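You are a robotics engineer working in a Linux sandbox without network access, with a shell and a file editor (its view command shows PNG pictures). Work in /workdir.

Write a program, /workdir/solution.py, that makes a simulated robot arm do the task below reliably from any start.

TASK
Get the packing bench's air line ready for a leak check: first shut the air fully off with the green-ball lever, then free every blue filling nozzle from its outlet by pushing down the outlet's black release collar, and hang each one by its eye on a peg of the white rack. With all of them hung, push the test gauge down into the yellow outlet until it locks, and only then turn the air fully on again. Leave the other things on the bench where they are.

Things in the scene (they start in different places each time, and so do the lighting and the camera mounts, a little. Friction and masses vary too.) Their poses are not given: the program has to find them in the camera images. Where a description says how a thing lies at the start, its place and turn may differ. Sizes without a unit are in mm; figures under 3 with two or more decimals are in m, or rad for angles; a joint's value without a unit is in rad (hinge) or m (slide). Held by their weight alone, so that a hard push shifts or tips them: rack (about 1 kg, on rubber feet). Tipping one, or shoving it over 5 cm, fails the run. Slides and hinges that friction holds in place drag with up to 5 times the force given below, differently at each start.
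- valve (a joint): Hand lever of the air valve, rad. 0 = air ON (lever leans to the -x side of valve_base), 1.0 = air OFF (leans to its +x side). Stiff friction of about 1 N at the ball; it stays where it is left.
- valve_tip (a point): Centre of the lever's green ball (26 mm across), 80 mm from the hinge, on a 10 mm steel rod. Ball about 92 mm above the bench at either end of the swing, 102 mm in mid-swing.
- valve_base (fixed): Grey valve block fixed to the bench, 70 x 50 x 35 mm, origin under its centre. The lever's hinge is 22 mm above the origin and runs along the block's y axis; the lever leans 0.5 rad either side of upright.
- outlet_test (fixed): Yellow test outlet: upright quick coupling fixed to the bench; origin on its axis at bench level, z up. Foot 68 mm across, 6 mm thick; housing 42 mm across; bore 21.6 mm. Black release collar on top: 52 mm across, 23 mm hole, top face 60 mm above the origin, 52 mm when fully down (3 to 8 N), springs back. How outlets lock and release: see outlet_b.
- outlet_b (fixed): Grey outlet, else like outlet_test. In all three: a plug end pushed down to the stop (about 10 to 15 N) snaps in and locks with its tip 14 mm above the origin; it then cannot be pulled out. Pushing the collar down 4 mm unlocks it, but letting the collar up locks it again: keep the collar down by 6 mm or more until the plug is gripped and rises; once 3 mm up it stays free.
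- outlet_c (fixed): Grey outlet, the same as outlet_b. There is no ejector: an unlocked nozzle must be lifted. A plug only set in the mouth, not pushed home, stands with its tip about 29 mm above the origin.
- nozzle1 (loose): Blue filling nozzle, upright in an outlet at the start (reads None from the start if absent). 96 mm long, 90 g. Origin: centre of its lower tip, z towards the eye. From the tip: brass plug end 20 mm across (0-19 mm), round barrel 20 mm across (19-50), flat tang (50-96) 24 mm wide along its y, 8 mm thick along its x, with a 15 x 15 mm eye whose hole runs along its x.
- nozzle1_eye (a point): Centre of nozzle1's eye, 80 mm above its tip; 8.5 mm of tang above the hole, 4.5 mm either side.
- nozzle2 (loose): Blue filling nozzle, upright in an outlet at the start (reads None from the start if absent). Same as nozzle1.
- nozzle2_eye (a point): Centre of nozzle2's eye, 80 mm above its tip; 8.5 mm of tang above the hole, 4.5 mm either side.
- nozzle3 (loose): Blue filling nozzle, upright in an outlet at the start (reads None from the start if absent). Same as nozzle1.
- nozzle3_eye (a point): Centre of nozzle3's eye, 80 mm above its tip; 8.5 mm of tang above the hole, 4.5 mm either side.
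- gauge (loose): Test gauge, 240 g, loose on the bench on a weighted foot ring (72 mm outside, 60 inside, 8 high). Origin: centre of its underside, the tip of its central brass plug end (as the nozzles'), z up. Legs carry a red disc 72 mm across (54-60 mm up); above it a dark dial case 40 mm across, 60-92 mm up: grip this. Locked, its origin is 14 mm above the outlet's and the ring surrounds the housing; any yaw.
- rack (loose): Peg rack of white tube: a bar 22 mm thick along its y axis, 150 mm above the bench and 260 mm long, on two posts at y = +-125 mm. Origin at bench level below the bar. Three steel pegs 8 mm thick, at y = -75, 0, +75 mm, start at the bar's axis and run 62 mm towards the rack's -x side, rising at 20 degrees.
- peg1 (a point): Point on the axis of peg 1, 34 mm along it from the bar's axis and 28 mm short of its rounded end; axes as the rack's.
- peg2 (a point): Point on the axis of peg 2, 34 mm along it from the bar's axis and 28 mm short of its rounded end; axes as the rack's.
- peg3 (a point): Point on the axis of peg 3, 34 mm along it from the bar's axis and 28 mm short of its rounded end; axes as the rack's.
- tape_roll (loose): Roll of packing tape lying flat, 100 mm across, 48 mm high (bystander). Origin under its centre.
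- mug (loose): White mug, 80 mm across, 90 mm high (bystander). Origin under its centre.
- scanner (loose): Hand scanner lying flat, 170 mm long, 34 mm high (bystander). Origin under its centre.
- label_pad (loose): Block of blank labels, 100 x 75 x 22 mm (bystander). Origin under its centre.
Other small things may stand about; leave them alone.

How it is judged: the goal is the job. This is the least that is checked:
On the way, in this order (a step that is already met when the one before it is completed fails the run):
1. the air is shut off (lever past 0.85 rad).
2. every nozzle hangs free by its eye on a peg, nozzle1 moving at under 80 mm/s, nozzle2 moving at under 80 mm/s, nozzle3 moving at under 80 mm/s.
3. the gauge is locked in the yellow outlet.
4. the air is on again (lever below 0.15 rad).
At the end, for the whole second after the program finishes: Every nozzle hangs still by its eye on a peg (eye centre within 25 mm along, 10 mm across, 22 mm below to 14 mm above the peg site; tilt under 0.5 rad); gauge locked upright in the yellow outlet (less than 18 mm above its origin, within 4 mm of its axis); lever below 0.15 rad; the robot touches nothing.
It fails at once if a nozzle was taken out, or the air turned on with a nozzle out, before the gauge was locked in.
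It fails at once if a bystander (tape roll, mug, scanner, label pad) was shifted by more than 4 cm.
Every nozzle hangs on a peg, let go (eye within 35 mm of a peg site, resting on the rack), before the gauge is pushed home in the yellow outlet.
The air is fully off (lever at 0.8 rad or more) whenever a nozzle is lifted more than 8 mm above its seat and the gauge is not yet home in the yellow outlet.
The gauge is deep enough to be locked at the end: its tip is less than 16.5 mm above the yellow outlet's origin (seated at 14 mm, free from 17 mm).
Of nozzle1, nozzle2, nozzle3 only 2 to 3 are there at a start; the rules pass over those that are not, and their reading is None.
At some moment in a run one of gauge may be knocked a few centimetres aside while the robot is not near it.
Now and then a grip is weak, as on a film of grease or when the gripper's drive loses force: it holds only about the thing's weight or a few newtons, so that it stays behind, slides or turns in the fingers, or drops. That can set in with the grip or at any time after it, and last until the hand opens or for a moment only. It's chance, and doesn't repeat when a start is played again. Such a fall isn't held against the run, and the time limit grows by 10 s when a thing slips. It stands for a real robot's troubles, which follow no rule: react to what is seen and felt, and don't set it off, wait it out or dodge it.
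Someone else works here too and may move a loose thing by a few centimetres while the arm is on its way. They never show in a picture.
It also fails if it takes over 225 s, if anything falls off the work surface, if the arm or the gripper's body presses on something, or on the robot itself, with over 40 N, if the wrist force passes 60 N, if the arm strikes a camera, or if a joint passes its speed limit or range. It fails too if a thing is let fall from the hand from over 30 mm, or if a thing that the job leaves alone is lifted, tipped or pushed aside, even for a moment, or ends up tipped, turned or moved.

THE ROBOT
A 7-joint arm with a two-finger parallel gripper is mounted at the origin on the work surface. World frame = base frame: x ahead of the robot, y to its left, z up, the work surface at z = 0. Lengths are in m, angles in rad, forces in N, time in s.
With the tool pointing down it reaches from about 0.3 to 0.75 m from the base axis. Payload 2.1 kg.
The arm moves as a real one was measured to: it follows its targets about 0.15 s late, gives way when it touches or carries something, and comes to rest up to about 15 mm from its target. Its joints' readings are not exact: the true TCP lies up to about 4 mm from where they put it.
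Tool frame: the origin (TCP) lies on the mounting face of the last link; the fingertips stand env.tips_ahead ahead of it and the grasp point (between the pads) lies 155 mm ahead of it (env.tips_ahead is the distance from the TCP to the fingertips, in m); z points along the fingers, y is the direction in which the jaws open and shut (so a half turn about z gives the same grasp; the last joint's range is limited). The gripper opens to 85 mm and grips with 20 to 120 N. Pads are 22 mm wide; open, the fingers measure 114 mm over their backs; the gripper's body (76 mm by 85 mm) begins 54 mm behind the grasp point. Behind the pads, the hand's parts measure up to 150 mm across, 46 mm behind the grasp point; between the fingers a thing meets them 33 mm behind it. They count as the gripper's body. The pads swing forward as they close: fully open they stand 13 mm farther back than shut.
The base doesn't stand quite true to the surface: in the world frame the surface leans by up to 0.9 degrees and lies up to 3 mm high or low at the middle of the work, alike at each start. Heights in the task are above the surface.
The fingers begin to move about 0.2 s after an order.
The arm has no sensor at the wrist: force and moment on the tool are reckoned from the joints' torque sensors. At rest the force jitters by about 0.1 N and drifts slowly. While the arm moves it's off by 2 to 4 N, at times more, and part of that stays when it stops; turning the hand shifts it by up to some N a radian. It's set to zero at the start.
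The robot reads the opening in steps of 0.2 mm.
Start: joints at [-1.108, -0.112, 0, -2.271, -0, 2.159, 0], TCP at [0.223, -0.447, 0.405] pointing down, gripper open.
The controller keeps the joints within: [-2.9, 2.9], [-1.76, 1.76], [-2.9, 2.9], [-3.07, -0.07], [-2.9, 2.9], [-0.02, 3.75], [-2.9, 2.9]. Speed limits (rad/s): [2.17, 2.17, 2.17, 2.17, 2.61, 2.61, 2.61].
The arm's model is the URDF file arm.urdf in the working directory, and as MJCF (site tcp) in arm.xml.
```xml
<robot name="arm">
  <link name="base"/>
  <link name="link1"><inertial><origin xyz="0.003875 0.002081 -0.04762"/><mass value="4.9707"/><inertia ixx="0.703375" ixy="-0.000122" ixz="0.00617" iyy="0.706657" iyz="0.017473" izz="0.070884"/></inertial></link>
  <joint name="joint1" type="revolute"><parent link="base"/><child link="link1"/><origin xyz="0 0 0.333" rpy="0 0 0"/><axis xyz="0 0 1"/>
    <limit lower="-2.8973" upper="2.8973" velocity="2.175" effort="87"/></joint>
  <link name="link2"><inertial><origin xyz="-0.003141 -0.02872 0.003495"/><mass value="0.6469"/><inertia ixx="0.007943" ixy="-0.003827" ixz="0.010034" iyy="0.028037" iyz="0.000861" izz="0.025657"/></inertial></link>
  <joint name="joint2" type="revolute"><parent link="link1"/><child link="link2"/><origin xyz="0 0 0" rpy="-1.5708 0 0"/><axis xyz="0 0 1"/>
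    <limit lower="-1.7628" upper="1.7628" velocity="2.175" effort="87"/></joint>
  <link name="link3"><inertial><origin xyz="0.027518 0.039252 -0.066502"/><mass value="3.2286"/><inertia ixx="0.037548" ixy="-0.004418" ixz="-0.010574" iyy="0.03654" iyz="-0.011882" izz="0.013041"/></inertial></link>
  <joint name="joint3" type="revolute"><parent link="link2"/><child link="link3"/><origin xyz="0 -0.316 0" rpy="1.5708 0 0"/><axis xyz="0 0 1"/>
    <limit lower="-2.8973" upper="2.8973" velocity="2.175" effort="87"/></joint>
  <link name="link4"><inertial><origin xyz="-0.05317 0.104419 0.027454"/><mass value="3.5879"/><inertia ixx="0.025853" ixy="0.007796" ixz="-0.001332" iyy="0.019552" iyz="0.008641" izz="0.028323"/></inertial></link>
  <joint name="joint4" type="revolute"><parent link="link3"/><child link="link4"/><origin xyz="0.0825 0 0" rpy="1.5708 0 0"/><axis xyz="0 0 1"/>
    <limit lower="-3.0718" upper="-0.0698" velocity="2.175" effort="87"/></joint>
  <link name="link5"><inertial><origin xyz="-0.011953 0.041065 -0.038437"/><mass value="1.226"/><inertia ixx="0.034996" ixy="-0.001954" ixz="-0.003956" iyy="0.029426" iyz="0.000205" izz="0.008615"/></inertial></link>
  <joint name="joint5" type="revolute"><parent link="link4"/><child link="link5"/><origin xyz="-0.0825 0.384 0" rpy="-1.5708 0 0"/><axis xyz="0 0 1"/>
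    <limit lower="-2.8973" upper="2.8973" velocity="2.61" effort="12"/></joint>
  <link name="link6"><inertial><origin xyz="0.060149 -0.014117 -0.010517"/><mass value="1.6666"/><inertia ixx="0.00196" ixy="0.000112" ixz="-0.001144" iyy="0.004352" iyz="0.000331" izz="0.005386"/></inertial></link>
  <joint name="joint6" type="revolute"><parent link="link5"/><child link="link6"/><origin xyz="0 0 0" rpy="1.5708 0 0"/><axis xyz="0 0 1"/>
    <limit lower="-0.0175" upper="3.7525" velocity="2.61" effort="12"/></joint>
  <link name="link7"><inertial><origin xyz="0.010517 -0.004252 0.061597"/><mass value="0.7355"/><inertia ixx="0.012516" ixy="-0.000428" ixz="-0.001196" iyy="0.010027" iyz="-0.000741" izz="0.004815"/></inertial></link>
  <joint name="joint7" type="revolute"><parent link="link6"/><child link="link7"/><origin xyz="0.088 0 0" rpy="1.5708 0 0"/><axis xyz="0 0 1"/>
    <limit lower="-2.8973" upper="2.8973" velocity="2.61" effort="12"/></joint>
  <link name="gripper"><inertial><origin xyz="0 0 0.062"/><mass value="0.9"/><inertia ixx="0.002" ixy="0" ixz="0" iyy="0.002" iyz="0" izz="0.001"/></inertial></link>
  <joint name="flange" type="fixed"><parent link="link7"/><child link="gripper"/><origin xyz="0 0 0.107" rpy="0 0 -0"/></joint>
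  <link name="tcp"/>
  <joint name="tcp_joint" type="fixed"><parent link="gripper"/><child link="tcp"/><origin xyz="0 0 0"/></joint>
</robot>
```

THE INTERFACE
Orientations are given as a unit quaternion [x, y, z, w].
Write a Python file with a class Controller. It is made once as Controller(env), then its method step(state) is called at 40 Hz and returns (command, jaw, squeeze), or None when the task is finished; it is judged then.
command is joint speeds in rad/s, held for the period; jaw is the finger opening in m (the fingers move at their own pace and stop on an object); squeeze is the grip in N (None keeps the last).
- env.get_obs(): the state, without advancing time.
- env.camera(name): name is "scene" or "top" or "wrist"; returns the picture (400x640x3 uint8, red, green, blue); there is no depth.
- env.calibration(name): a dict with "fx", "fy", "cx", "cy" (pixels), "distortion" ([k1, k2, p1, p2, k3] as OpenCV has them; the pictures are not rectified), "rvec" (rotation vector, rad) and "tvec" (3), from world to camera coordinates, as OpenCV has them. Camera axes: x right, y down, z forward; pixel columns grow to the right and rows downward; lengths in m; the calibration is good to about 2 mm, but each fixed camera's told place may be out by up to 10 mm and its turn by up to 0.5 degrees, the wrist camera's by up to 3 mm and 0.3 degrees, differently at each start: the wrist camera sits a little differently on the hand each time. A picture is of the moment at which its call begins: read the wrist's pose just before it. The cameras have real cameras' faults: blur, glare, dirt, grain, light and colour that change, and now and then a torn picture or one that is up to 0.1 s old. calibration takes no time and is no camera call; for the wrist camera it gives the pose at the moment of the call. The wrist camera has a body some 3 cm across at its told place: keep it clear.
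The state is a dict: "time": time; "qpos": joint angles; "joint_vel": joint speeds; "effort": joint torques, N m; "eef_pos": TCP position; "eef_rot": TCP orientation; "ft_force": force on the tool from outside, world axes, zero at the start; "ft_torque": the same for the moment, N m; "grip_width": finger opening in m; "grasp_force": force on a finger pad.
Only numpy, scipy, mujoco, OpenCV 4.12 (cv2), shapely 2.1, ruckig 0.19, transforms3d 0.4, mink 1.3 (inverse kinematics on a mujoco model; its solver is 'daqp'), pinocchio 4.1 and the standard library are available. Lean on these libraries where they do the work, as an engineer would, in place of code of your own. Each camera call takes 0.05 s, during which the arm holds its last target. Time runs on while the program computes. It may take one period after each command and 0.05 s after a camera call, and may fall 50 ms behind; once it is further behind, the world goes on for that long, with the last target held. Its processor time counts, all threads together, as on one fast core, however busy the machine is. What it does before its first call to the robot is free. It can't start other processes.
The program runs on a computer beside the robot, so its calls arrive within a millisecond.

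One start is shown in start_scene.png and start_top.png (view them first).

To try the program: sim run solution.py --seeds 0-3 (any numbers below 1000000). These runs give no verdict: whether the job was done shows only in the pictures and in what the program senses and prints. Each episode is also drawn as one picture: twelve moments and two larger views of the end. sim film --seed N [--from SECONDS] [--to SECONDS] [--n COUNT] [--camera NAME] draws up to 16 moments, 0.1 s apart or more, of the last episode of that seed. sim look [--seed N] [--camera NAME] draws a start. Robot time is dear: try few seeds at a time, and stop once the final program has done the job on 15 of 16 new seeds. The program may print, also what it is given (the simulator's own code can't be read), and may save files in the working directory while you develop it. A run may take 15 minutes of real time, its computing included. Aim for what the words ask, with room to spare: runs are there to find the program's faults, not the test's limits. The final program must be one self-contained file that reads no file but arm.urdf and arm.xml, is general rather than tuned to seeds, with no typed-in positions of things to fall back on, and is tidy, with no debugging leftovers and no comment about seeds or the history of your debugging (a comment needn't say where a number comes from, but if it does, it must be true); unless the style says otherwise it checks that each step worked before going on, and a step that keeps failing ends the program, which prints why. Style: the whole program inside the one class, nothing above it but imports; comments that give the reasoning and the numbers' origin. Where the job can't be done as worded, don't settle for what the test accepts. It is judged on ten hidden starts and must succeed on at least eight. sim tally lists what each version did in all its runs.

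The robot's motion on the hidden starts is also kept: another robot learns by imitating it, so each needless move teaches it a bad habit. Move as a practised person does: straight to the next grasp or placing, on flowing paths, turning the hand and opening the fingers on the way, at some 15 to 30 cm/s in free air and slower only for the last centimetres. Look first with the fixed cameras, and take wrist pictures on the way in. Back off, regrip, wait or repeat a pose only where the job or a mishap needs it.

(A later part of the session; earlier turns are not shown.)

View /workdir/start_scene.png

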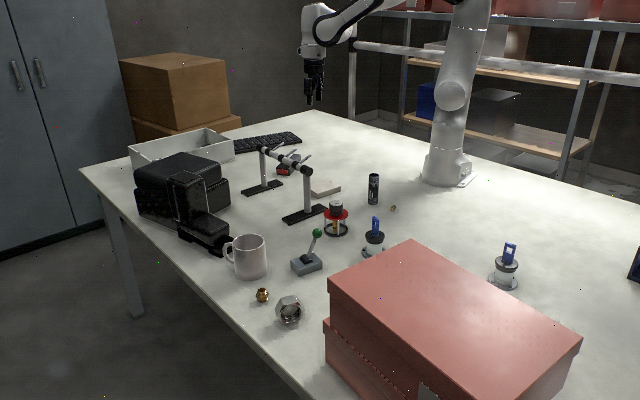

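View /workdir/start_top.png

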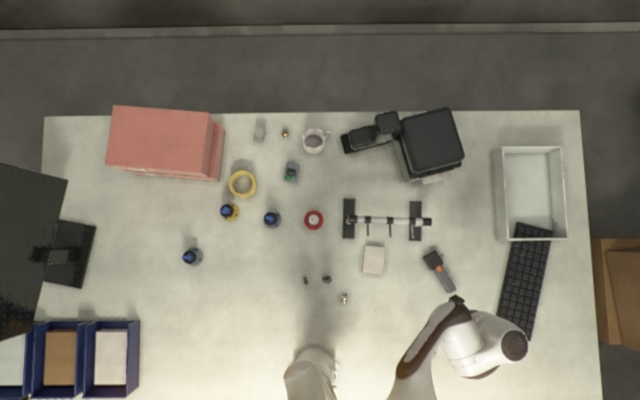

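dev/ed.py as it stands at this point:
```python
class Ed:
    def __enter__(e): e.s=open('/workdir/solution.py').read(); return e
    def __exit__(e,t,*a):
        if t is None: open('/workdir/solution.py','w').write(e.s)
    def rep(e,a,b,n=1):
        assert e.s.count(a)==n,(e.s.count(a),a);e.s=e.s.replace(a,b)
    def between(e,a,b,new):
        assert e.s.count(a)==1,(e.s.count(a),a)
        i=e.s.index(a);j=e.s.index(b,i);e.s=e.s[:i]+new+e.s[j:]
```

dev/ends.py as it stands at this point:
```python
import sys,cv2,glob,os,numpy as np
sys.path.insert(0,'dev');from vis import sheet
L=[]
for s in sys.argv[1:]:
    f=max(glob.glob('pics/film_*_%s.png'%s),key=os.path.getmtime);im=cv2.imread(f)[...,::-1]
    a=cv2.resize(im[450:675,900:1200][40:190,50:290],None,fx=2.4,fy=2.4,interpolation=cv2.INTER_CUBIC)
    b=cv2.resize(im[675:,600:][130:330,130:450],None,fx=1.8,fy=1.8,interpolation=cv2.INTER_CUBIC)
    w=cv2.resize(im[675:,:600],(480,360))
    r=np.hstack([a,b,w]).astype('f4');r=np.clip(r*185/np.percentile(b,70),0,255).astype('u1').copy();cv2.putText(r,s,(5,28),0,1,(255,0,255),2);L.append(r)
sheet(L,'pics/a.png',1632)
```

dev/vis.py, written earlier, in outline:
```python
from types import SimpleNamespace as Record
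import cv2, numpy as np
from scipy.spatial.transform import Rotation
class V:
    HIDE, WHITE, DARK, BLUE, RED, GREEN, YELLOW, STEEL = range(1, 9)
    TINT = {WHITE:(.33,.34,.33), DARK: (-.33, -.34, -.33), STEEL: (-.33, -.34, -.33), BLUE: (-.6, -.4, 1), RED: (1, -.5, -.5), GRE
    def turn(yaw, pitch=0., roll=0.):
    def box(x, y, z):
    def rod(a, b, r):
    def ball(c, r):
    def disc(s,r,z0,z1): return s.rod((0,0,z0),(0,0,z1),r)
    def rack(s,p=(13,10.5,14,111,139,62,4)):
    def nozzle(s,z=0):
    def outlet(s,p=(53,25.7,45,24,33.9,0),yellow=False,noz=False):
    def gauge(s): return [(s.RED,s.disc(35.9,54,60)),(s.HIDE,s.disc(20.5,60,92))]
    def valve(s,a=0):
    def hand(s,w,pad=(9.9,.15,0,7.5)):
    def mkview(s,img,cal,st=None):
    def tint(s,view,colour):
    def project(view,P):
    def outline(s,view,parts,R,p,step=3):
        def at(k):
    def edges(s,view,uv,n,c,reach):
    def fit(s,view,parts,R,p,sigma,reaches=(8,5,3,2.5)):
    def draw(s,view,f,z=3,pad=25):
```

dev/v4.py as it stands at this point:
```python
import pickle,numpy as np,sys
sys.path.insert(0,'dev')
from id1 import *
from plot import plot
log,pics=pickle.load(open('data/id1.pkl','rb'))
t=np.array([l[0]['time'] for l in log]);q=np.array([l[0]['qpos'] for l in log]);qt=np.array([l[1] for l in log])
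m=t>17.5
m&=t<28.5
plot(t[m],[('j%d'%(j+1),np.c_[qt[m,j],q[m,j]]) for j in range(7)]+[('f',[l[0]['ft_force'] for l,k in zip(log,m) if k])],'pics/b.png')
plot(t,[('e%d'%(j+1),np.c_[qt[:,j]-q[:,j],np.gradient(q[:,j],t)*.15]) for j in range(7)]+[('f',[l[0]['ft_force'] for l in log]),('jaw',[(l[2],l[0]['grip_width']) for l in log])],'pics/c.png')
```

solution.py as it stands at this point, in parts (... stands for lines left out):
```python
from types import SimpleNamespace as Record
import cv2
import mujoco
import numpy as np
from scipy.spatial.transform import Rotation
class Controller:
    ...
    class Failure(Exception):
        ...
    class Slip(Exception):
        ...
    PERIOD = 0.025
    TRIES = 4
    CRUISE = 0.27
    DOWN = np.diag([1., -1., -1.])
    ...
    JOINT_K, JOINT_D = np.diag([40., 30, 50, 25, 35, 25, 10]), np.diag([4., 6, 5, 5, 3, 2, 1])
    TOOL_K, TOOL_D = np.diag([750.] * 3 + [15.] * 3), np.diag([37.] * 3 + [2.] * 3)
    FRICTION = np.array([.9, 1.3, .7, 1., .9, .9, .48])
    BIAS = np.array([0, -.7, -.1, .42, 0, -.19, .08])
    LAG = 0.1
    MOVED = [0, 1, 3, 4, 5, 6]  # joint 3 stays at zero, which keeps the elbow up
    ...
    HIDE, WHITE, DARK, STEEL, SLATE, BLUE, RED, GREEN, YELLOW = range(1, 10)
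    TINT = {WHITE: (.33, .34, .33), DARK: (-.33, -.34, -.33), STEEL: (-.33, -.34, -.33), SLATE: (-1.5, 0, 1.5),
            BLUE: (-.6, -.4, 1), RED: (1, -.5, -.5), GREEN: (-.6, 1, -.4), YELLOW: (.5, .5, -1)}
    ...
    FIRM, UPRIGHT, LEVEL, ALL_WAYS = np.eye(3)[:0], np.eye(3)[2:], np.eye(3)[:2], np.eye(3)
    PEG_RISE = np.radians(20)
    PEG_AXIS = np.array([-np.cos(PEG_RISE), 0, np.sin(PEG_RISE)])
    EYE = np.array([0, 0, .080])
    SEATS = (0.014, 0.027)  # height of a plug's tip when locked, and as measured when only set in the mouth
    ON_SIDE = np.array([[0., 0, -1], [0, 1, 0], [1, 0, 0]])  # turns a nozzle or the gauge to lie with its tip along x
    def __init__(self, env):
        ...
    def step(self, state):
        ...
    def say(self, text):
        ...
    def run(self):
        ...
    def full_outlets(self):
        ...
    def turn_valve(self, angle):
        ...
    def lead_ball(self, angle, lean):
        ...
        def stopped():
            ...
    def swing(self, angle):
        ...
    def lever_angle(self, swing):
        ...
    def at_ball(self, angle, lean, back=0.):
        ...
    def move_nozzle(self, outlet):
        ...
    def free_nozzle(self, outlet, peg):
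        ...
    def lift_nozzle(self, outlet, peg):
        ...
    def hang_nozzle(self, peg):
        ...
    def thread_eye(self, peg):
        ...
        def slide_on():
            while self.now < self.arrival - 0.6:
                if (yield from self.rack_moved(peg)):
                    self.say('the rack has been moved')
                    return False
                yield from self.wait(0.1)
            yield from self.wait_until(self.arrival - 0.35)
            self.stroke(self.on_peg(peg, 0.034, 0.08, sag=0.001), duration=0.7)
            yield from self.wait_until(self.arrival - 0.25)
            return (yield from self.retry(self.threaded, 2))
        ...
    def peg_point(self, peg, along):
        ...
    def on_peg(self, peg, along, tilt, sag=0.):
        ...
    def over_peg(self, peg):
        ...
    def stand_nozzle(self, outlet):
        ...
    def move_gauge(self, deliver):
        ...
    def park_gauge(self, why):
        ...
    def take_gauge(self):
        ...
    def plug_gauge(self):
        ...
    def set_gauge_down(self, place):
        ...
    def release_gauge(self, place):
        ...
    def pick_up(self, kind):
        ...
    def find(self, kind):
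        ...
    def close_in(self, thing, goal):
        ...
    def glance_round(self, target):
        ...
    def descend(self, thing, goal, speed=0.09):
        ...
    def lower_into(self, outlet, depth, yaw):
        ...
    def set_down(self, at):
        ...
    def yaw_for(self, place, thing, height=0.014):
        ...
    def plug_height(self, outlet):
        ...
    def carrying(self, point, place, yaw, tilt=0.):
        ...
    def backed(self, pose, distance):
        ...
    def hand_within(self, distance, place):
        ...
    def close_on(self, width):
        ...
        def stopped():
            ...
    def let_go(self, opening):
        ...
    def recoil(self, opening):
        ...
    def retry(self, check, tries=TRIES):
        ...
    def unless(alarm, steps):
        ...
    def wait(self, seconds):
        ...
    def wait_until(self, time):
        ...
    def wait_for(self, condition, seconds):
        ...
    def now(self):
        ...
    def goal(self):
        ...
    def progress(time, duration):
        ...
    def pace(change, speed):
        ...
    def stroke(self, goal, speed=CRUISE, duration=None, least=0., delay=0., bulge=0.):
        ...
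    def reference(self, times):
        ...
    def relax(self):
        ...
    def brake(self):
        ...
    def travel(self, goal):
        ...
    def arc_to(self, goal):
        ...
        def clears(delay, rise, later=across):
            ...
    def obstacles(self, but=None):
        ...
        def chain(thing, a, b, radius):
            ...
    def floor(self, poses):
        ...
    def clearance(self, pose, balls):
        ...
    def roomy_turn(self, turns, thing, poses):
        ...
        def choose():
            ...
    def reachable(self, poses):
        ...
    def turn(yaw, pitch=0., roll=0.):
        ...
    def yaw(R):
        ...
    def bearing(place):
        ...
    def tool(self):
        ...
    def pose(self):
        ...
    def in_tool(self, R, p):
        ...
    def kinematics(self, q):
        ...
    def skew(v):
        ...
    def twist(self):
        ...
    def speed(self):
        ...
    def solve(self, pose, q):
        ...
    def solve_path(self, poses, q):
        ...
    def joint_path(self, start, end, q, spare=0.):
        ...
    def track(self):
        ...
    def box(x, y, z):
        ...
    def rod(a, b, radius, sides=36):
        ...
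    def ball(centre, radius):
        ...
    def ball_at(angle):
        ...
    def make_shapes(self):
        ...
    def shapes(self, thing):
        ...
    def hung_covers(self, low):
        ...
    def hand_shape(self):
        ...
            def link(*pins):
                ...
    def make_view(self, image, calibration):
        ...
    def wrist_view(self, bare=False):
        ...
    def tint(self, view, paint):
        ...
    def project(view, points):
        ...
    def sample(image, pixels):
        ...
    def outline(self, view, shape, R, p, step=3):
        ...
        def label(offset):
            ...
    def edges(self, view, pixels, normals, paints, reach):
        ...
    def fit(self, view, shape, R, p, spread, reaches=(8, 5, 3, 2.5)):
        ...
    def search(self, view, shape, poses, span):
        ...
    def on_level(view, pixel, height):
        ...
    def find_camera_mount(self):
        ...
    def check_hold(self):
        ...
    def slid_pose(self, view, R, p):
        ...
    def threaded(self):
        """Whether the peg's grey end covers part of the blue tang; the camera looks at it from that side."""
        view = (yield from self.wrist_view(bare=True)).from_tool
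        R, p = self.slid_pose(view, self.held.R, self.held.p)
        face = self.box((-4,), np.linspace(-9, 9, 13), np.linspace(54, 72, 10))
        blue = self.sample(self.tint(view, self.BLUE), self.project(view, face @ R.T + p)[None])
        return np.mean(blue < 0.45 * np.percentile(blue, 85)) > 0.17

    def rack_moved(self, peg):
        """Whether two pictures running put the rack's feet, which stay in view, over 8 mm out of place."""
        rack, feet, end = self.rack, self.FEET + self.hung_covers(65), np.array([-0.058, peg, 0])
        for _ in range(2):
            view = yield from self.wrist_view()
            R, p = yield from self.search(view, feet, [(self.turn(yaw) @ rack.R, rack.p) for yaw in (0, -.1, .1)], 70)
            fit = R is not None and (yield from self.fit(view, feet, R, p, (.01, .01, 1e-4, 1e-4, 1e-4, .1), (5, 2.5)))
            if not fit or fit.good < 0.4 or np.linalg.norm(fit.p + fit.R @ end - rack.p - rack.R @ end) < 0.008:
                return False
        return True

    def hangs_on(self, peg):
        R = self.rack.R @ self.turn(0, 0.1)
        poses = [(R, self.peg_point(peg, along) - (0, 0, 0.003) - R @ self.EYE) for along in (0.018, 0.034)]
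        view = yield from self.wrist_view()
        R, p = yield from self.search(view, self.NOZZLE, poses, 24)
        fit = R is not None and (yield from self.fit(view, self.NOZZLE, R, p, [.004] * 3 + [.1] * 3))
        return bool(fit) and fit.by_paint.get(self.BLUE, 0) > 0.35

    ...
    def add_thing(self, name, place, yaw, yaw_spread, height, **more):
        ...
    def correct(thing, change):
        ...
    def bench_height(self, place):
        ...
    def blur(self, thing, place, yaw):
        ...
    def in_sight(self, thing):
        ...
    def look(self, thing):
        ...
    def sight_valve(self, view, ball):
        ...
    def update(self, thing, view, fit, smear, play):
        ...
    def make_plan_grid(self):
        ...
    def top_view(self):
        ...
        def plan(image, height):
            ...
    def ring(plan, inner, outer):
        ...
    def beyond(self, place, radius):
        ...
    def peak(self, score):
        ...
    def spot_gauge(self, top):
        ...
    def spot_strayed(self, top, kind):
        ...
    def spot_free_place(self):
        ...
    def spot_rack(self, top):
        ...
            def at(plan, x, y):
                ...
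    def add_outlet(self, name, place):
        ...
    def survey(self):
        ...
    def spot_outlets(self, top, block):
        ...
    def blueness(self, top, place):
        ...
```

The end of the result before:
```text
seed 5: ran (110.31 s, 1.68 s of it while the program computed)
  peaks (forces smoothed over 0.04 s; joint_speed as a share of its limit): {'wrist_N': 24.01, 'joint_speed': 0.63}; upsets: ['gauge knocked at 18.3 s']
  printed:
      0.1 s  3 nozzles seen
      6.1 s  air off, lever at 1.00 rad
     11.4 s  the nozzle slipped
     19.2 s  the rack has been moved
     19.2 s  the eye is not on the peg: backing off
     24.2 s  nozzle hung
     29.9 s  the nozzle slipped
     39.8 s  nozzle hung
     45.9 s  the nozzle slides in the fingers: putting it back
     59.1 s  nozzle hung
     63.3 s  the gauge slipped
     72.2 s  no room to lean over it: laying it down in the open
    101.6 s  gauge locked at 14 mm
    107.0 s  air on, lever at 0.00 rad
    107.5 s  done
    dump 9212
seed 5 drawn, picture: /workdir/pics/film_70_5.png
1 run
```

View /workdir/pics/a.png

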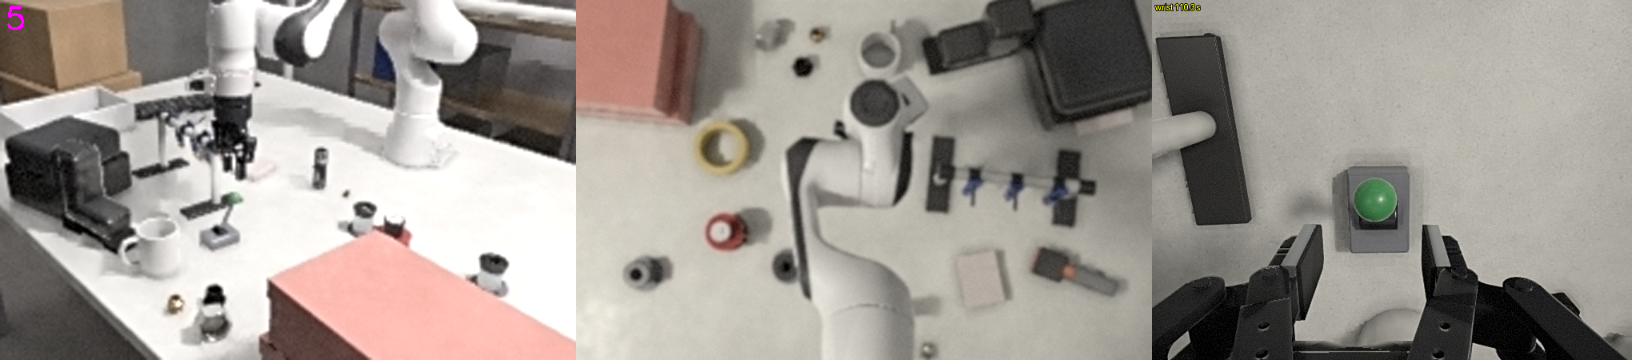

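```bash
cd /workdir && cat data/out.txt | head -50; python3 - <<'E'
import sys;sys.path[:0]=['dev','.']
import pickle,numpy as np
from solution import *
np.set_printoptions(precision=1,suppress=True)
d=pickle.load(open('data/r5.pkl','rb'))
for a,b in((10.3,11.5),(28.8,30)):
  for l in d['log']:
    if a<l['t']<b and round(l['t']*40)%4==0:print('%.2f'%l['t'],l['pose'][:3]*1e3,l['st']['ft_force'].round(1),round(l['st']['grip_width']*1e3,1),round(l['st']['grasp_force']))
for l in d['looks']:
    if l.after.name=='rack' and l.t<25:print('%.1f'%l.t,l.ok,l.after.p*1e3,np.degrees(Controller.yaw(l.after.R)).round(1),l.fit and round(l.fit.good,2))
for f in d['fits']:
    if 17<f.t<24 and not f.tool and f.fit and len(f.shape)<8:print('feet %.1f'%f.t,f.fit.p*1e3,np.degrees(Controller.yaw(f.fit.R)).round(1),round(f.fit.good,2))
E
python3 dev/rep.py 5 17 20
```

View /workdir/pics/a.png

```text
seed 5: ran (110.31 s, 1.68 s of it while the program computed)
  peaks (forces smoothed over 0.04 s; joint_speed as a share of its limit): {'wrist_N': 24.01, 'joint_speed': 0.63}; upsets: ['gauge knocked at 18.3 s']
  printed:
      0.1 s  3 nozzles seen
      4.2 s     grip 24.2 mm 28 N, z over outlet 84.8
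      6.1 s  air off, lever at 1.00 rad
     10.4 s     grip 24.8 mm 21 N, z over outlet 52.4
     11.4 s  the nozzle slipped
     14.4 s     grip 23.9 mm 29 N, z over outlet 52.1
     15.4 s     hold [0.5, 0.3, 131.1] pitch 0.00 shift 0.7 good 0.55
     18.4 s     hold [0.5, 0.4, 131.3] pitch -0.00 shift 0.3 good 0.59
     19.2 s  the rack has been moved
     19.2 s  the eye is not on the peg: backing off
     21.5 s     hold [0.4, 0.4, 131.1] pitch -0.00 shift 0.3 good 0.58
     24.2 s  nozzle hung
     28.9 s     grip 23.5 mm 32 N, z over outlet 54.2
     29.9 s  the nozzle slipped
     32.8 s     grip 23.5 mm 31 N, z over outlet 52.1
     33.8 s     hold [-0.9, 0.5, 132.3] pitch -0.01 shift 0.7 good 0.56
     37.1 s     hold [-0.7, 0.3, 132.0] pitch -0.01 shift 0.4 good 0.47
     39.8 s  nozzle hung
     44.9 s     grip 23.9 mm 29 N, z over outlet 53.9
     45.9 s     hold [-2.0, 0.1, 139.8] pitch -0.06 shift 8.3 good 0.59
     45.9 s  the nozzle slides in the fingers: putting it back
     46.5 s     hold [-2.2, 0.1, 139.5] pitch -0.06 shift 0.4 good 0.55
     51.8 s     grip 23.4 mm 28 N, z over outlet 66.6
     52.8 s     hold [10.2, -0.1, 143.3] pitch 0.08 shift 2.2 good 0.38
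     56.4 s     hold [12.3, 0.1, 138.1] pitch 0.15 shift 5.6 good 0.37
     59.1 s  nozzle hung
     61.6 s     grip 38.4 mm 61 N, z over outlet 72.9
     62.2 s     hold [0.0, 0.3, 240.0] pitch 0.02 shift 1.6 good 0.92
     63.3 s  the gauge slipped
     71.1 s     grip 38.1 mm 62 N, z over outlet 31.7
     72.2 s  no room to lean over it: laying it down in the open
     75.0 s     hold [-74.0, -0.9, 187.9] pitch 1.24 shift 2.3 good 0.63
     86.1 s     grip 38.2 mm 61 N, z over outlet 25.6
     87.4 s     hold [67.1, -0.1, 210.2] pitch -0.97 shift inf good 0.00
     90.7 s     hold [67.1, -0.1, 210.2] pitch -0.97 shift inf good 0.00
     96.4 s     grip 38.4 mm 60 N, z over outlet 73.3
     97.0 s     hold [-0.9, -0.3, 241.2] pitch -0.00 shift 0.7 good 0.94
     98.9 s     hold [-1.1, -0.1, 241.0] pitch 0.00 shift 0.3 good 0.94
    101.6 s     hold [-1.8, -0.1, 240.8] pitch 0.01 shift 0.7 good 0.92
    101.6 s  gauge locked at 14 mm
    105.1 s     grip 24.2 mm 28 N, z over outlet 90.1
    107.0 s  air on, lever at 0.00 rad
    107.5 s  done
    dump 9212
seed 5 drawn, picture: /workdir/pics/film_70_5.png
1 run
10.31 [410.  151.6  50.8] [-1.  -2.8 10.8] 34.0 5
10.41 [411.4 150.   51.4] [ 5.4 -8.1  6.9] 28.1 3
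10.51 [411.4 150.1  52.1] [-1.5 -1.1  9.7] 24.1 29
10.61 [411.5 150.   52.2] [ 0.  -2.5  8.2] 23.9 30
10.71 [411.2 152.2  53.8] [-0.6 -2.7  4. ] 23.7 20
10.81 [412.2 152.4  59.4] [-0.7 -2.   2.5] 23.9 3
10.91 [411.5 151.9  65.8] [-0.3 -4.3  0.5] 23.9 2
11.01 [411.  151.4  73.4] [ 0.1 -4.4 -0.6] 23.9 4
11.11 [410.8 151.3  83.4] [ 0.6 -4.1 -1. ] 23.9 4
11.21 [411.1 151.4  96. ] [ 0.9 -4.9 -1. ] 23.9 4
11.31 [411.  151.7 110.8] [ 1.  -4.1 -0.9] 22.1 0
11.41 [410.6 152.  126.8] [ 1.2 -4.  -1.8] 14.2 0
28.81 [476.2 265.2  51. ] [-1.1 -1.6 15.1] 31.7 7
29.01 [476.7 265.6  51.8] [-1.3 -2.8 11.4] 23.5 32
29.11 [476.8 265.6  52.4] [-0.5 -2.8  5. ] 23.5 34
29.21 [476.8 265.6  56.3] [ 0.1 -2.1  2.1] 23.9 11
29.31 [476.4 265.4  62. ] [ 0.4 -0.8 -0.2] 23.9 9
29.41 [476.2 265.3  68.3] [-0.1 -1.6 -1.2] 23.9 9
29.51 [476.1 265.2  76.9] [-0.4 -1.6 -1.6] 23.9 10
29.61 [476.4 265.5  89.1] [-0.8 -1.6 -1.7] 23.7 11
29.71 [476.5 265.6 103.7] [-0.9 -1.8 -0.1] 23.4 11
29.91 [476.2 264.9 135.6] [-0.9 -1.6  0.9] 0.4 0
16.7 True [ 561.  -270.4    2.7] -8.1 0.68
16.9 True [ 559.3 -272.6    4.3] -7.1 0.87
17.9 True [ 559.4 -273.7    4. ] -7.3 0.91
20.5 True [ 563.  -274.6    3.5] -7.5 0.62
20.7 True [ 561.5 -274.4    3.3] -7.5 0.86
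21.0 True [ 560.6 -273.7    2.2] -7.4 0.83
feet 19.1 [ 570.  -272.8    4. ] -3.6 0.63
feet 19.2 [ 568. -273.    4.] -4.5 0.7
feet 22.2 [ 563.6 -272.8    2.2] -6.7 0.74
feet 22.4 [ 568.2 -271.6    2.2] -4.7 0.78
feet 22.5 [ 563.4 -272.5    2.2] -6.8 0.72
mount [-2.5 -1.3  2. ]
 17.9 #21 rack   1 v0.06 est [ 560.9 -271.3  163.9] [-7.3  0.4 -0.9] fit-est [ 0.5  0.3 -0.8] 0.91 n181 sq [-1.1 -2.8 -4.6 -5.4  1.5 -0.1] sz0.0 sh [  0.6 -14.1   8. ]
```

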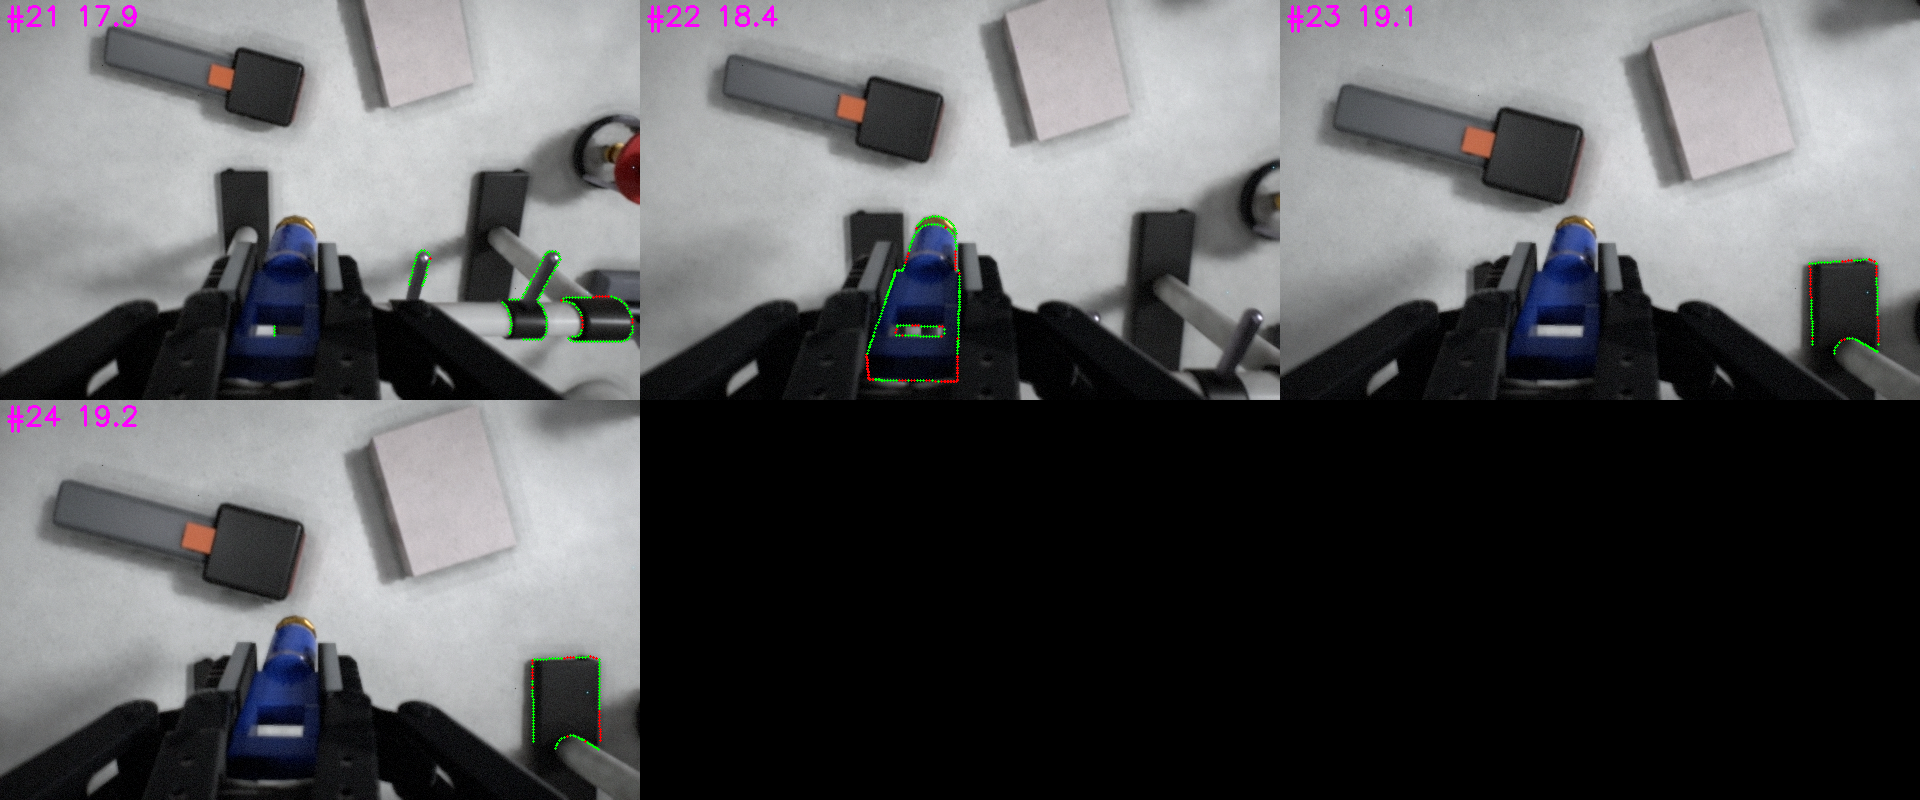

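```bash
cd /workdir && python3 - <<'E'
import sys;sys.path[:0]=['dev','.']
import pickle,numpy as np,glob,os
from solution import *
np.set_printoptions(precision=1,suppress=True)
for fn in sorted(glob.glob('data/r[0-9]*.pkl'),key=os.path.getmtime):
  d=pickle.load(open(fn,'rb'));o=[]
  for f in d['fits']:
    if not f.tool and f.fit and len(f.shape) in(6,7,8) and f.shape[0][0]==3 and f.shape[2][0]==2 and f.fit.good>.4:
        r=[l.after for l in d['looks'] if l.after.name=='rack' and l.t<f.t][-1];loc=(f.fit.centre-f.fit.p)@f.fit.R
        e=np.array([-.058,0,0])
        o.append('%.0f:%.0f/%.0f'%(f.t,1e3*np.linalg.norm(f.fit.centre-r.p-r.R@loc),1e3*np.linalg.norm(f.fit.p+f.fit.R@e-r.p-r.R@e)))
  if o:print(fn,*o)
E
```

```text
data/r2.pkl 14:20/20 14:21/21 17:1/1 29:3/2
data/r4.pkl 25:3/3 36:2/2 47:2/2
data/r14.pkl 30:3/3 42:2/2
data/r6.pkl 49:2/2 69:2/2 81:2/2
data/r8.pkl 15:15/16 15:15/16 18:1/2 18:1/2 19:2/2 30:1/1 30:1/1 30:1/1 42:4/4 42:4/4 43:4/4
data/r10.pkl 16:0/2 16:0/1 16:1/1 27:2/2 27:2/2 27:1/2
data/r317.pkl 14:2/3 15:2/3 15:3/3 25:3/3 25:2/3 25:3/3
data/r333.pkl 18:2/2 18:2/2 18:1/1 29:5/5 29:6/6 29:6/6
data/r5.pkl 19:2/11 19:2/9 22:2/3 22:2/7 23:2/3 38:2/2 38:2/2 38:2/2 57:3/3 57:3/3 57:3/3
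```

```bash
cd /workdir && python3 - <<'E'
import sys;sys.path.insert(0,'dev')
from ed import Ed
with Ed() as e:
    e.between("    def rack_moved(self, peg):","    def hangs_on",'''    def rack_moved(self):
        """Whether two pictures running put the rack's feet, which stay in view, over 9 mm out of place."""
        rack, feet = self.rack, self.FEET + self.hung_covers(65)
        for _ in range(2):
            view = yield from self.wrist_view()
            R, p = yield from self.search(view, feet, [(self.turn(yaw) @ rack.R, rack.p) for yaw in (0, -.1, .1)], 70)
            fit = R is not None and (yield from self.fit(view, feet, R, p, (.01, .01, 1e-4, 1e-4, 1e-4, .1), (5, 2.5)))
            if not fit or fit.good < 0.4:
                return False
            # One foot alone says little about the yaw, so the shift is taken at the outline that is seen.
            if np.linalg.norm(fit.centre - rack.p - rack.R @ fit.R.T @ (fit.centre - fit.p)) < 0.009:
                return False
        return True

''')
    e.rep("self.rack_moved(peg)","self.rack_moved()")
E
python3 -m pyflakes solution.py 2>/dev/null; awk 'length>120{print FNR": "length}' solution.py; cp solution.py dev/sol_v11.py; sim run solution.py --seeds 110-113 | tee -a data/final2.txt; python3 dev/ends.py 110 111 112 113
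```

View /workdir/pics/a.png

```text
seed 110: ran (59.78 s, 0.2 s of it while the program computed)
  peaks (forces smoothed over 0.04 s; joint_speed as a share of its limit): {'wrist_N': 20.47, 'joint_speed': 0.69}; upsets: ['gauge knocked at 32.7 s']
  printed:
      0.1 s  2 nozzles seen
      6.7 s  air off, lever at 0.99 rad
      6.7 s  the gauge stands where the nozzles must pass: moving it aside
     33.0 s  nozzle hung
     44.1 s  nozzle hung
     52.8 s  gauge locked at 15 mm
     57.9 s  air on, lever at 0.00 rad
     58.5 s  done
seed 111: ran (44.7 s, 0.17 s of it while the program computed)
  peaks (forces smoothed over 0.04 s; joint_speed as a share of its limit): {'wrist_N': 17.18, 'joint_speed': 0.53}; upsets: ['gauge knocked at 19.6 s']
  printed:
      0.1 s  2 nozzles seen
      6.3 s  air off, lever at 0.99 rad
     17.2 s  nozzle hung
     29.8 s  nozzle hung
     37.3 s  gauge locked at 13 mm
     42.9 s  air on, lever at 0.00 rad
     43.4 s  done
seed 112: ran (49.03 s, 0.15 s of it while the program computed)
  peaks (forces smoothed over 0.04 s; joint_speed as a share of its limit): {'wrist_N': 18.41, 'joint_speed': 0.6}; upsets: ['gauge knocked at 26.4 s']
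  printed:
      0.1 s  2 nozzles seen
      6.7 s  air off, lever at 0.97 rad
     11.1 s  the nozzle slipped
     20.6 s  nozzle hung
     25.8 s  the nozzle slipped
     34.9 s  nozzle hung
     42.3 s  gauge locked at 13 mm
     47.2 s  air on, lever at 0.00 rad
     47.7 s  done
seed 113: ran (42.92 s, 0.24 s of it while the program computed)
  peaks (forces smoothed over 0.04 s; joint_speed as a share of its limit): {'wrist_N': 19.2, 'joint_speed': 0.54}
  printed:
      0.1 s  2 nozzles seen
      6.9 s  air off, lever at 0.98 rad
     17.7 s  nozzle hung
     27.7 s  nozzle hung
     35.7 s  gauge locked at 14 mm
     41.1 s  air on, lever at 0.00 rad
     41.6 s  done
seed 110 drawn, picture: /workdir/pics/film_74_110.png
seed 111 drawn, picture: /workdir/pics/film_74_111.png
seed 112 drawn, picture: /workdir/pics/film_74_112.png
seed 113 drawn, picture: /workdir/pics/film_74_113.png
4 run
```

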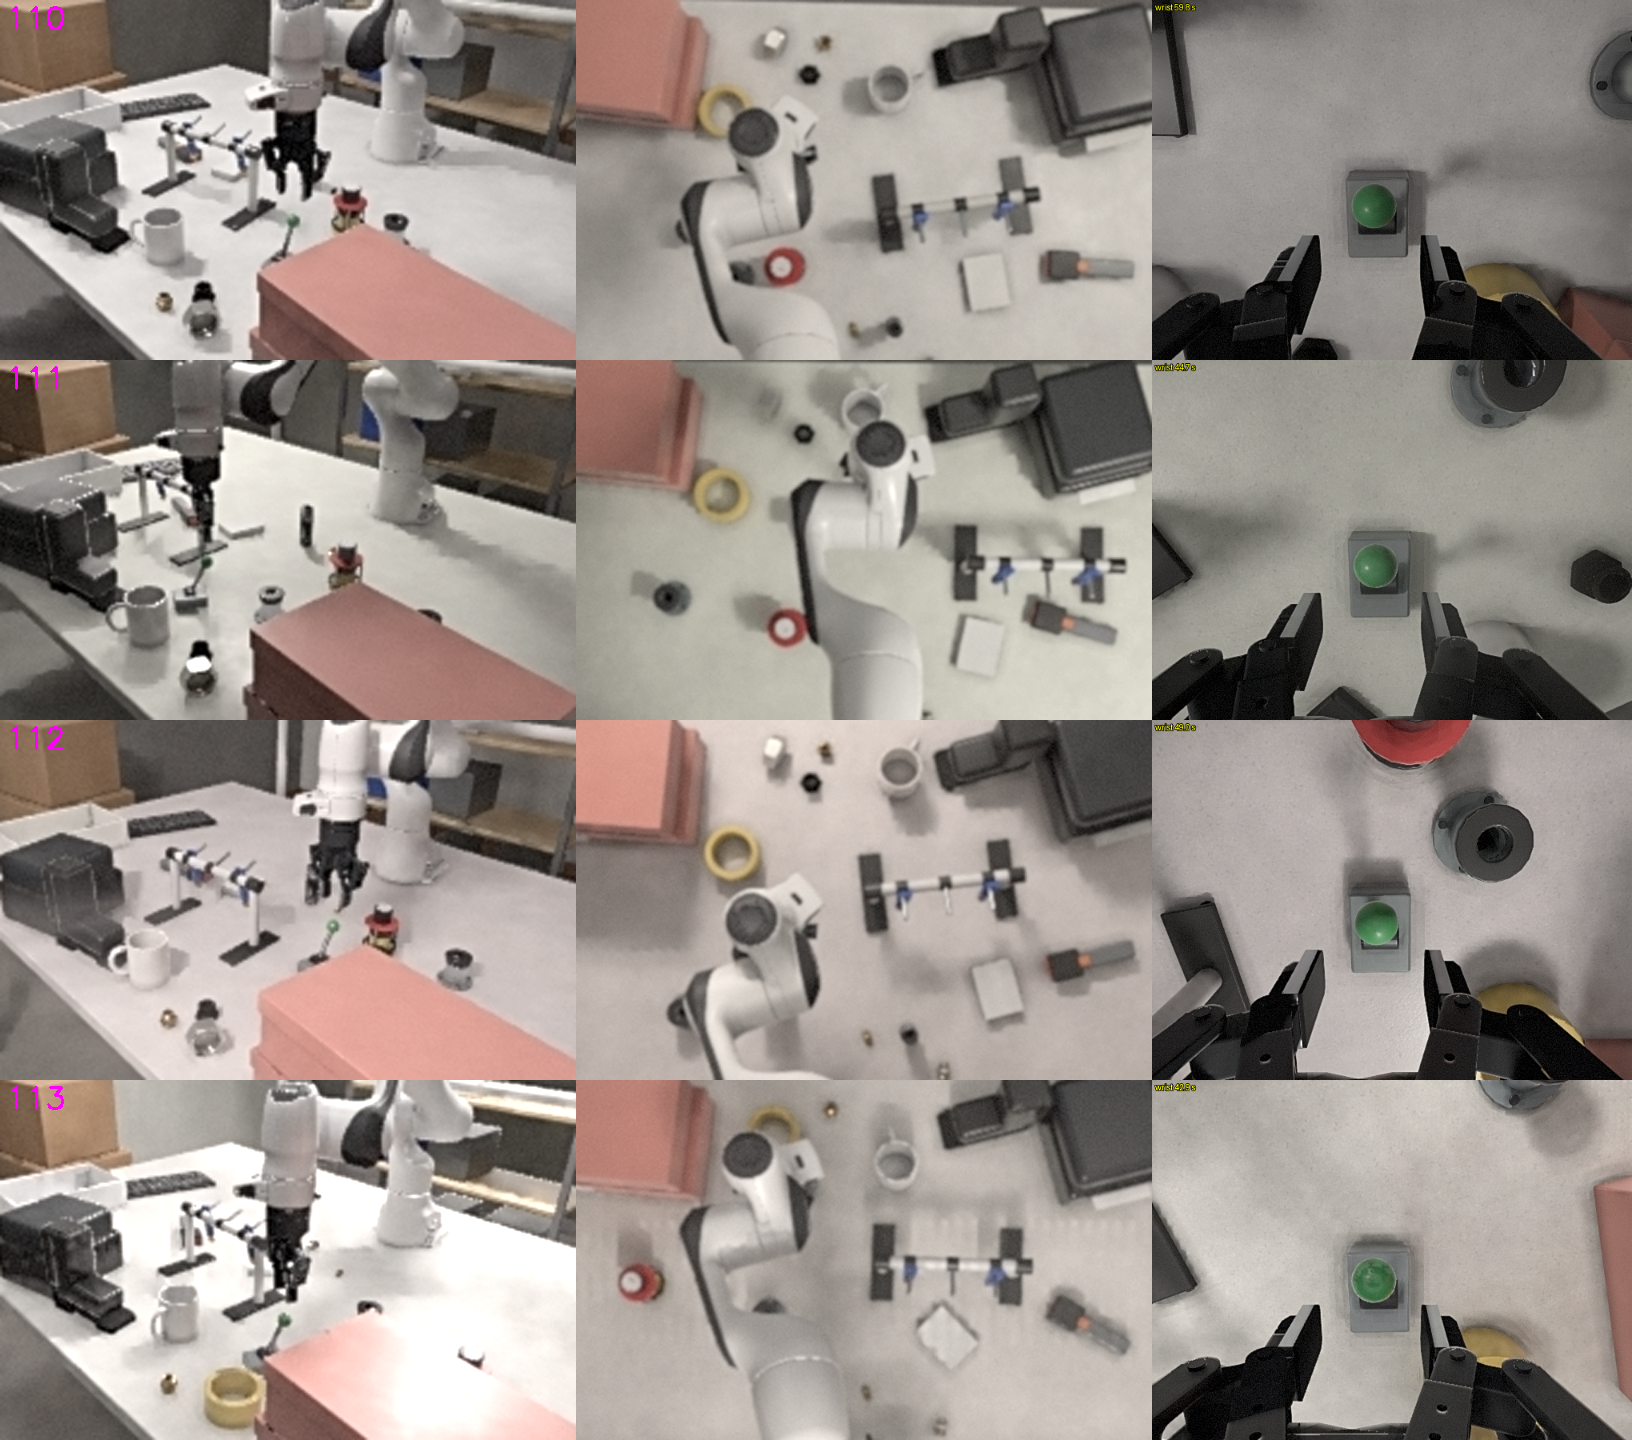

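```bash
cd /workdir && python3 - <<'E'
import sys;sys.path[:0]=['dev','.']
import pickle,numpy as np,glob,os,cv2
from solution import *
from vis import sheet
for fn in sorted(glob.glob('data/r[0-9]*.pkl'),key=os.path.getmtime):
  d=pickle.load(open(fn,'rb'));T=np.array([l['t'] for l in d['log']])
  for t,m in d['msg']:
    if 'grip 2' in m and 45<float(m.split()[-1])<60:
      I=np.searchsorted(T,t+np.arange(0,.9,.1)).clip(0,len(T)-1)
      print(fn[5:-4],'%.0f'%t,[round(d['log'][i]['st']['grasp_force']) for i in I],[round(d['log'][i]['st']['grip_width']*1e3,1) for i in I[[2,5]]])
E
```

View /workdir/pics/film_74_110.png

```text
Traceback (most recent call last):
  File "<stdin>", line 8, in <module>
ValueError: could not convert string to float: 'N'
```

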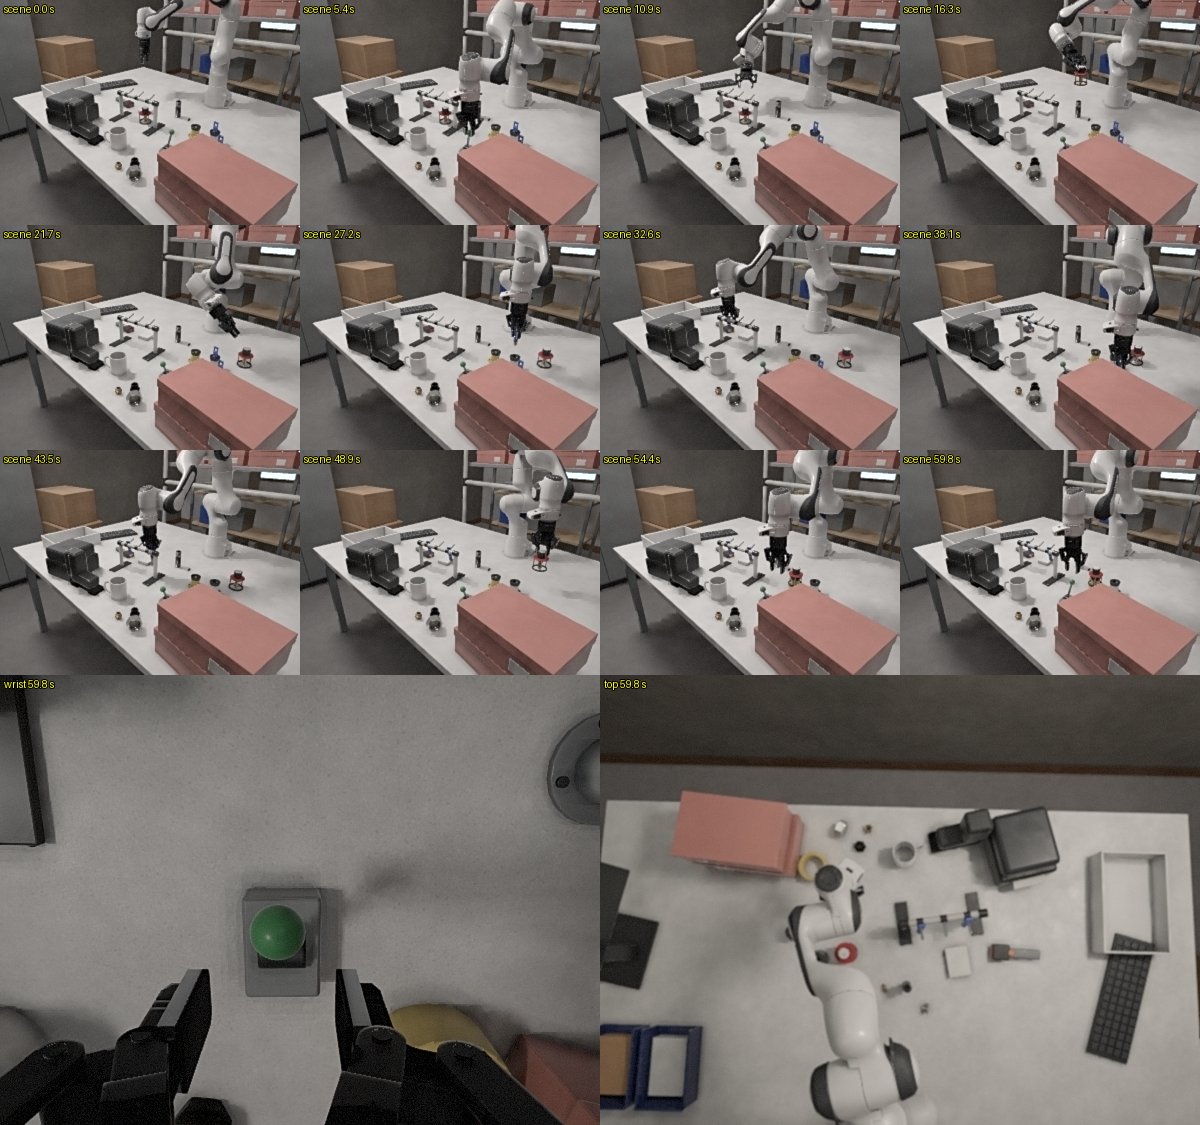

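```bash
cd /workdir && python3 - <<'E'
import sys;sys.path[:0]=['dev','.']
import pickle,numpy as np,glob,os,cv2
from solution import *
for fn in sorted(glob.glob('data/r[0-9]*.pkl'),key=os.path.getmtime):
  d=pickle.load(open(fn,'rb'));T=np.array([l['t'] for l in d['log']])
  for t,m in d['msg']:
    if 'grip 2' in m and 'outlet' in m and 45<float(m.split()[-1])<60:
      I=np.searchsorted(T,t+np.arange(0,.9,.1)).clip(0,len(T)-1)
      print(fn[5:-4],'%.0f'%t,[round(d['log'][i]['st']['grasp_force']) for i in I],[round(d['log'][i]['st']['grip_width']*1e3,1) for i in I[[2,5]]])
E
cat > dev/starts.py <<'E'
import sys,cv2,subprocess,re,numpy as np
sys.path.insert(0,'dev');from vis import sheet
L=[]
for s in sys.argv[1:]:
    o=subprocess.run(['sim','look','--seed',s,'--camera','top'],capture_output=True,text=True).stdout
    im=cv2.imread(re.search(r'/\S+\.png',o)[0])[...,::-1];a=cv2.resize(im[110:300,150:450],None,fx=1.55,fy=1.55,interpolation=cv2.INTER_CUBIC)
    a=np.clip(a*(190/np.median(a)),0,255).astype('u1').copy();cv2.putText(a,s,(5,28),0,1,(255,0,255),2);L.append(a)
sheet(L,'pics/b.png',1900)
E
python3 dev/starts.py 110 111 112 113
```

View /workdir/pics/b.png

```text
r2 10 [31, 31, 31, 30, 29, 29, 29, 29, 29] [23.7, 23.7]
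r2 24 [32, 32, 31, 30, 29, 30, 29, 29, 29] [23.5, 23.5]
r4 21 [28, 29, 29, 30, 29, 29, 29, 29, 29] [23.9, 23.7]
r4 32 [32, 33, 31, 30, 29, 30, 30, 30, 13] [23.5, 23.5]
r4 43 [30, 31, 29, 29, 29, 30, 29, 29, 29] [23.5, 23.5]
r14 26 [31, 32, 31, 30, 29, 29, 29, 29, 29] [23.5, 23.5]
r14 38 [29, 29, 30, 30, 29, 29, 30, 30, 30] [23.7, 23.7]
r6 9 [29, 29, 29, 29, 29, 29, 29, 29, 29] [23.7, 23.7]
r6 56 [20, 30, 25, 6, 2, 2, 4, 36, 39] [23.7, 23.9]
r6 59 [18, 29, 30, 30, 29, 29, 29, 29, 29] [23.7, 23.7]
r6 76 [29, 30, 30, 29, 29, 29, 29, 29, 29] [23.7, 23.5]
r8 10 [21, 29, 30, 30, 29, 29, 30, 30, 30] [23.9, 23.7]
r8 25 [32, 33, 31, 30, 29, 30, 30, 30, 30] [23.5, 23.5]
r8 37 [22, 30, 30, 30, 29, 29, 29, 29, 29] [23.9, 23.7]
r10 11 [29, 29, 29, 30, 29, 29, 29, 29, 29] [23.7, 23.5]
r10 23 [21, 30, 30, 30, 29, 29, 30, 30, 30] [23.9, 23.7]
r317 10 [23, 31, 31, 30, 29, 29, 29, 29, 29] [23.9, 23.7]
r317 21 [31, 32, 30, 30, 29, 30, 30, 30, 30] [23.5, 23.5]
r333 9 [22, 30, 24, 5, 2, 2, 3, 4, 4] [23.7, 23.9]
r333 13 [19, 30, 31, 31, 29, 29, 29, 29, 29] [23.9, 23.7]
r333 24 [19, 30, 30, 30, 29, 29, 29, 29, 29] [23.9, 23.7]
r5 10 [21, 29, 33, 10, 2, 2, 4, 4, 4] [23.7, 23.9]
r5 14 [29, 29, 30, 30, 29, 29, 29, 29, 29] [23.7, 23.7]
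r5 29 [32, 32, 34, 13, 9, 9, 9, 11, 11] [23.5, 23.9]
r5 33 [31, 32, 31, 30, 29, 30, 30, 30, 30] [23.5, 23.5]
r5 45 [29, 29, 30, 30, 29, 29, 30, 29, 30] [23.9, 23.7]
```

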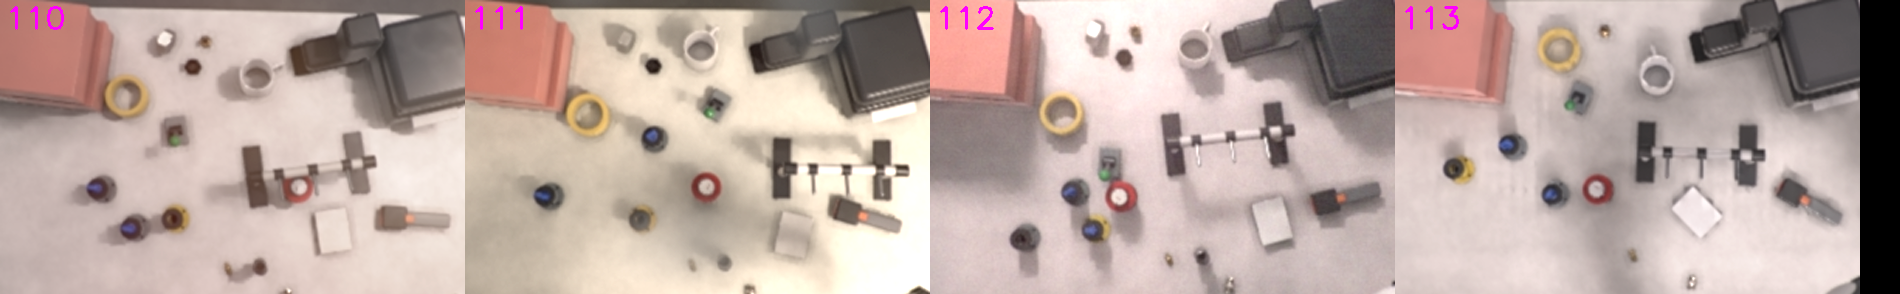

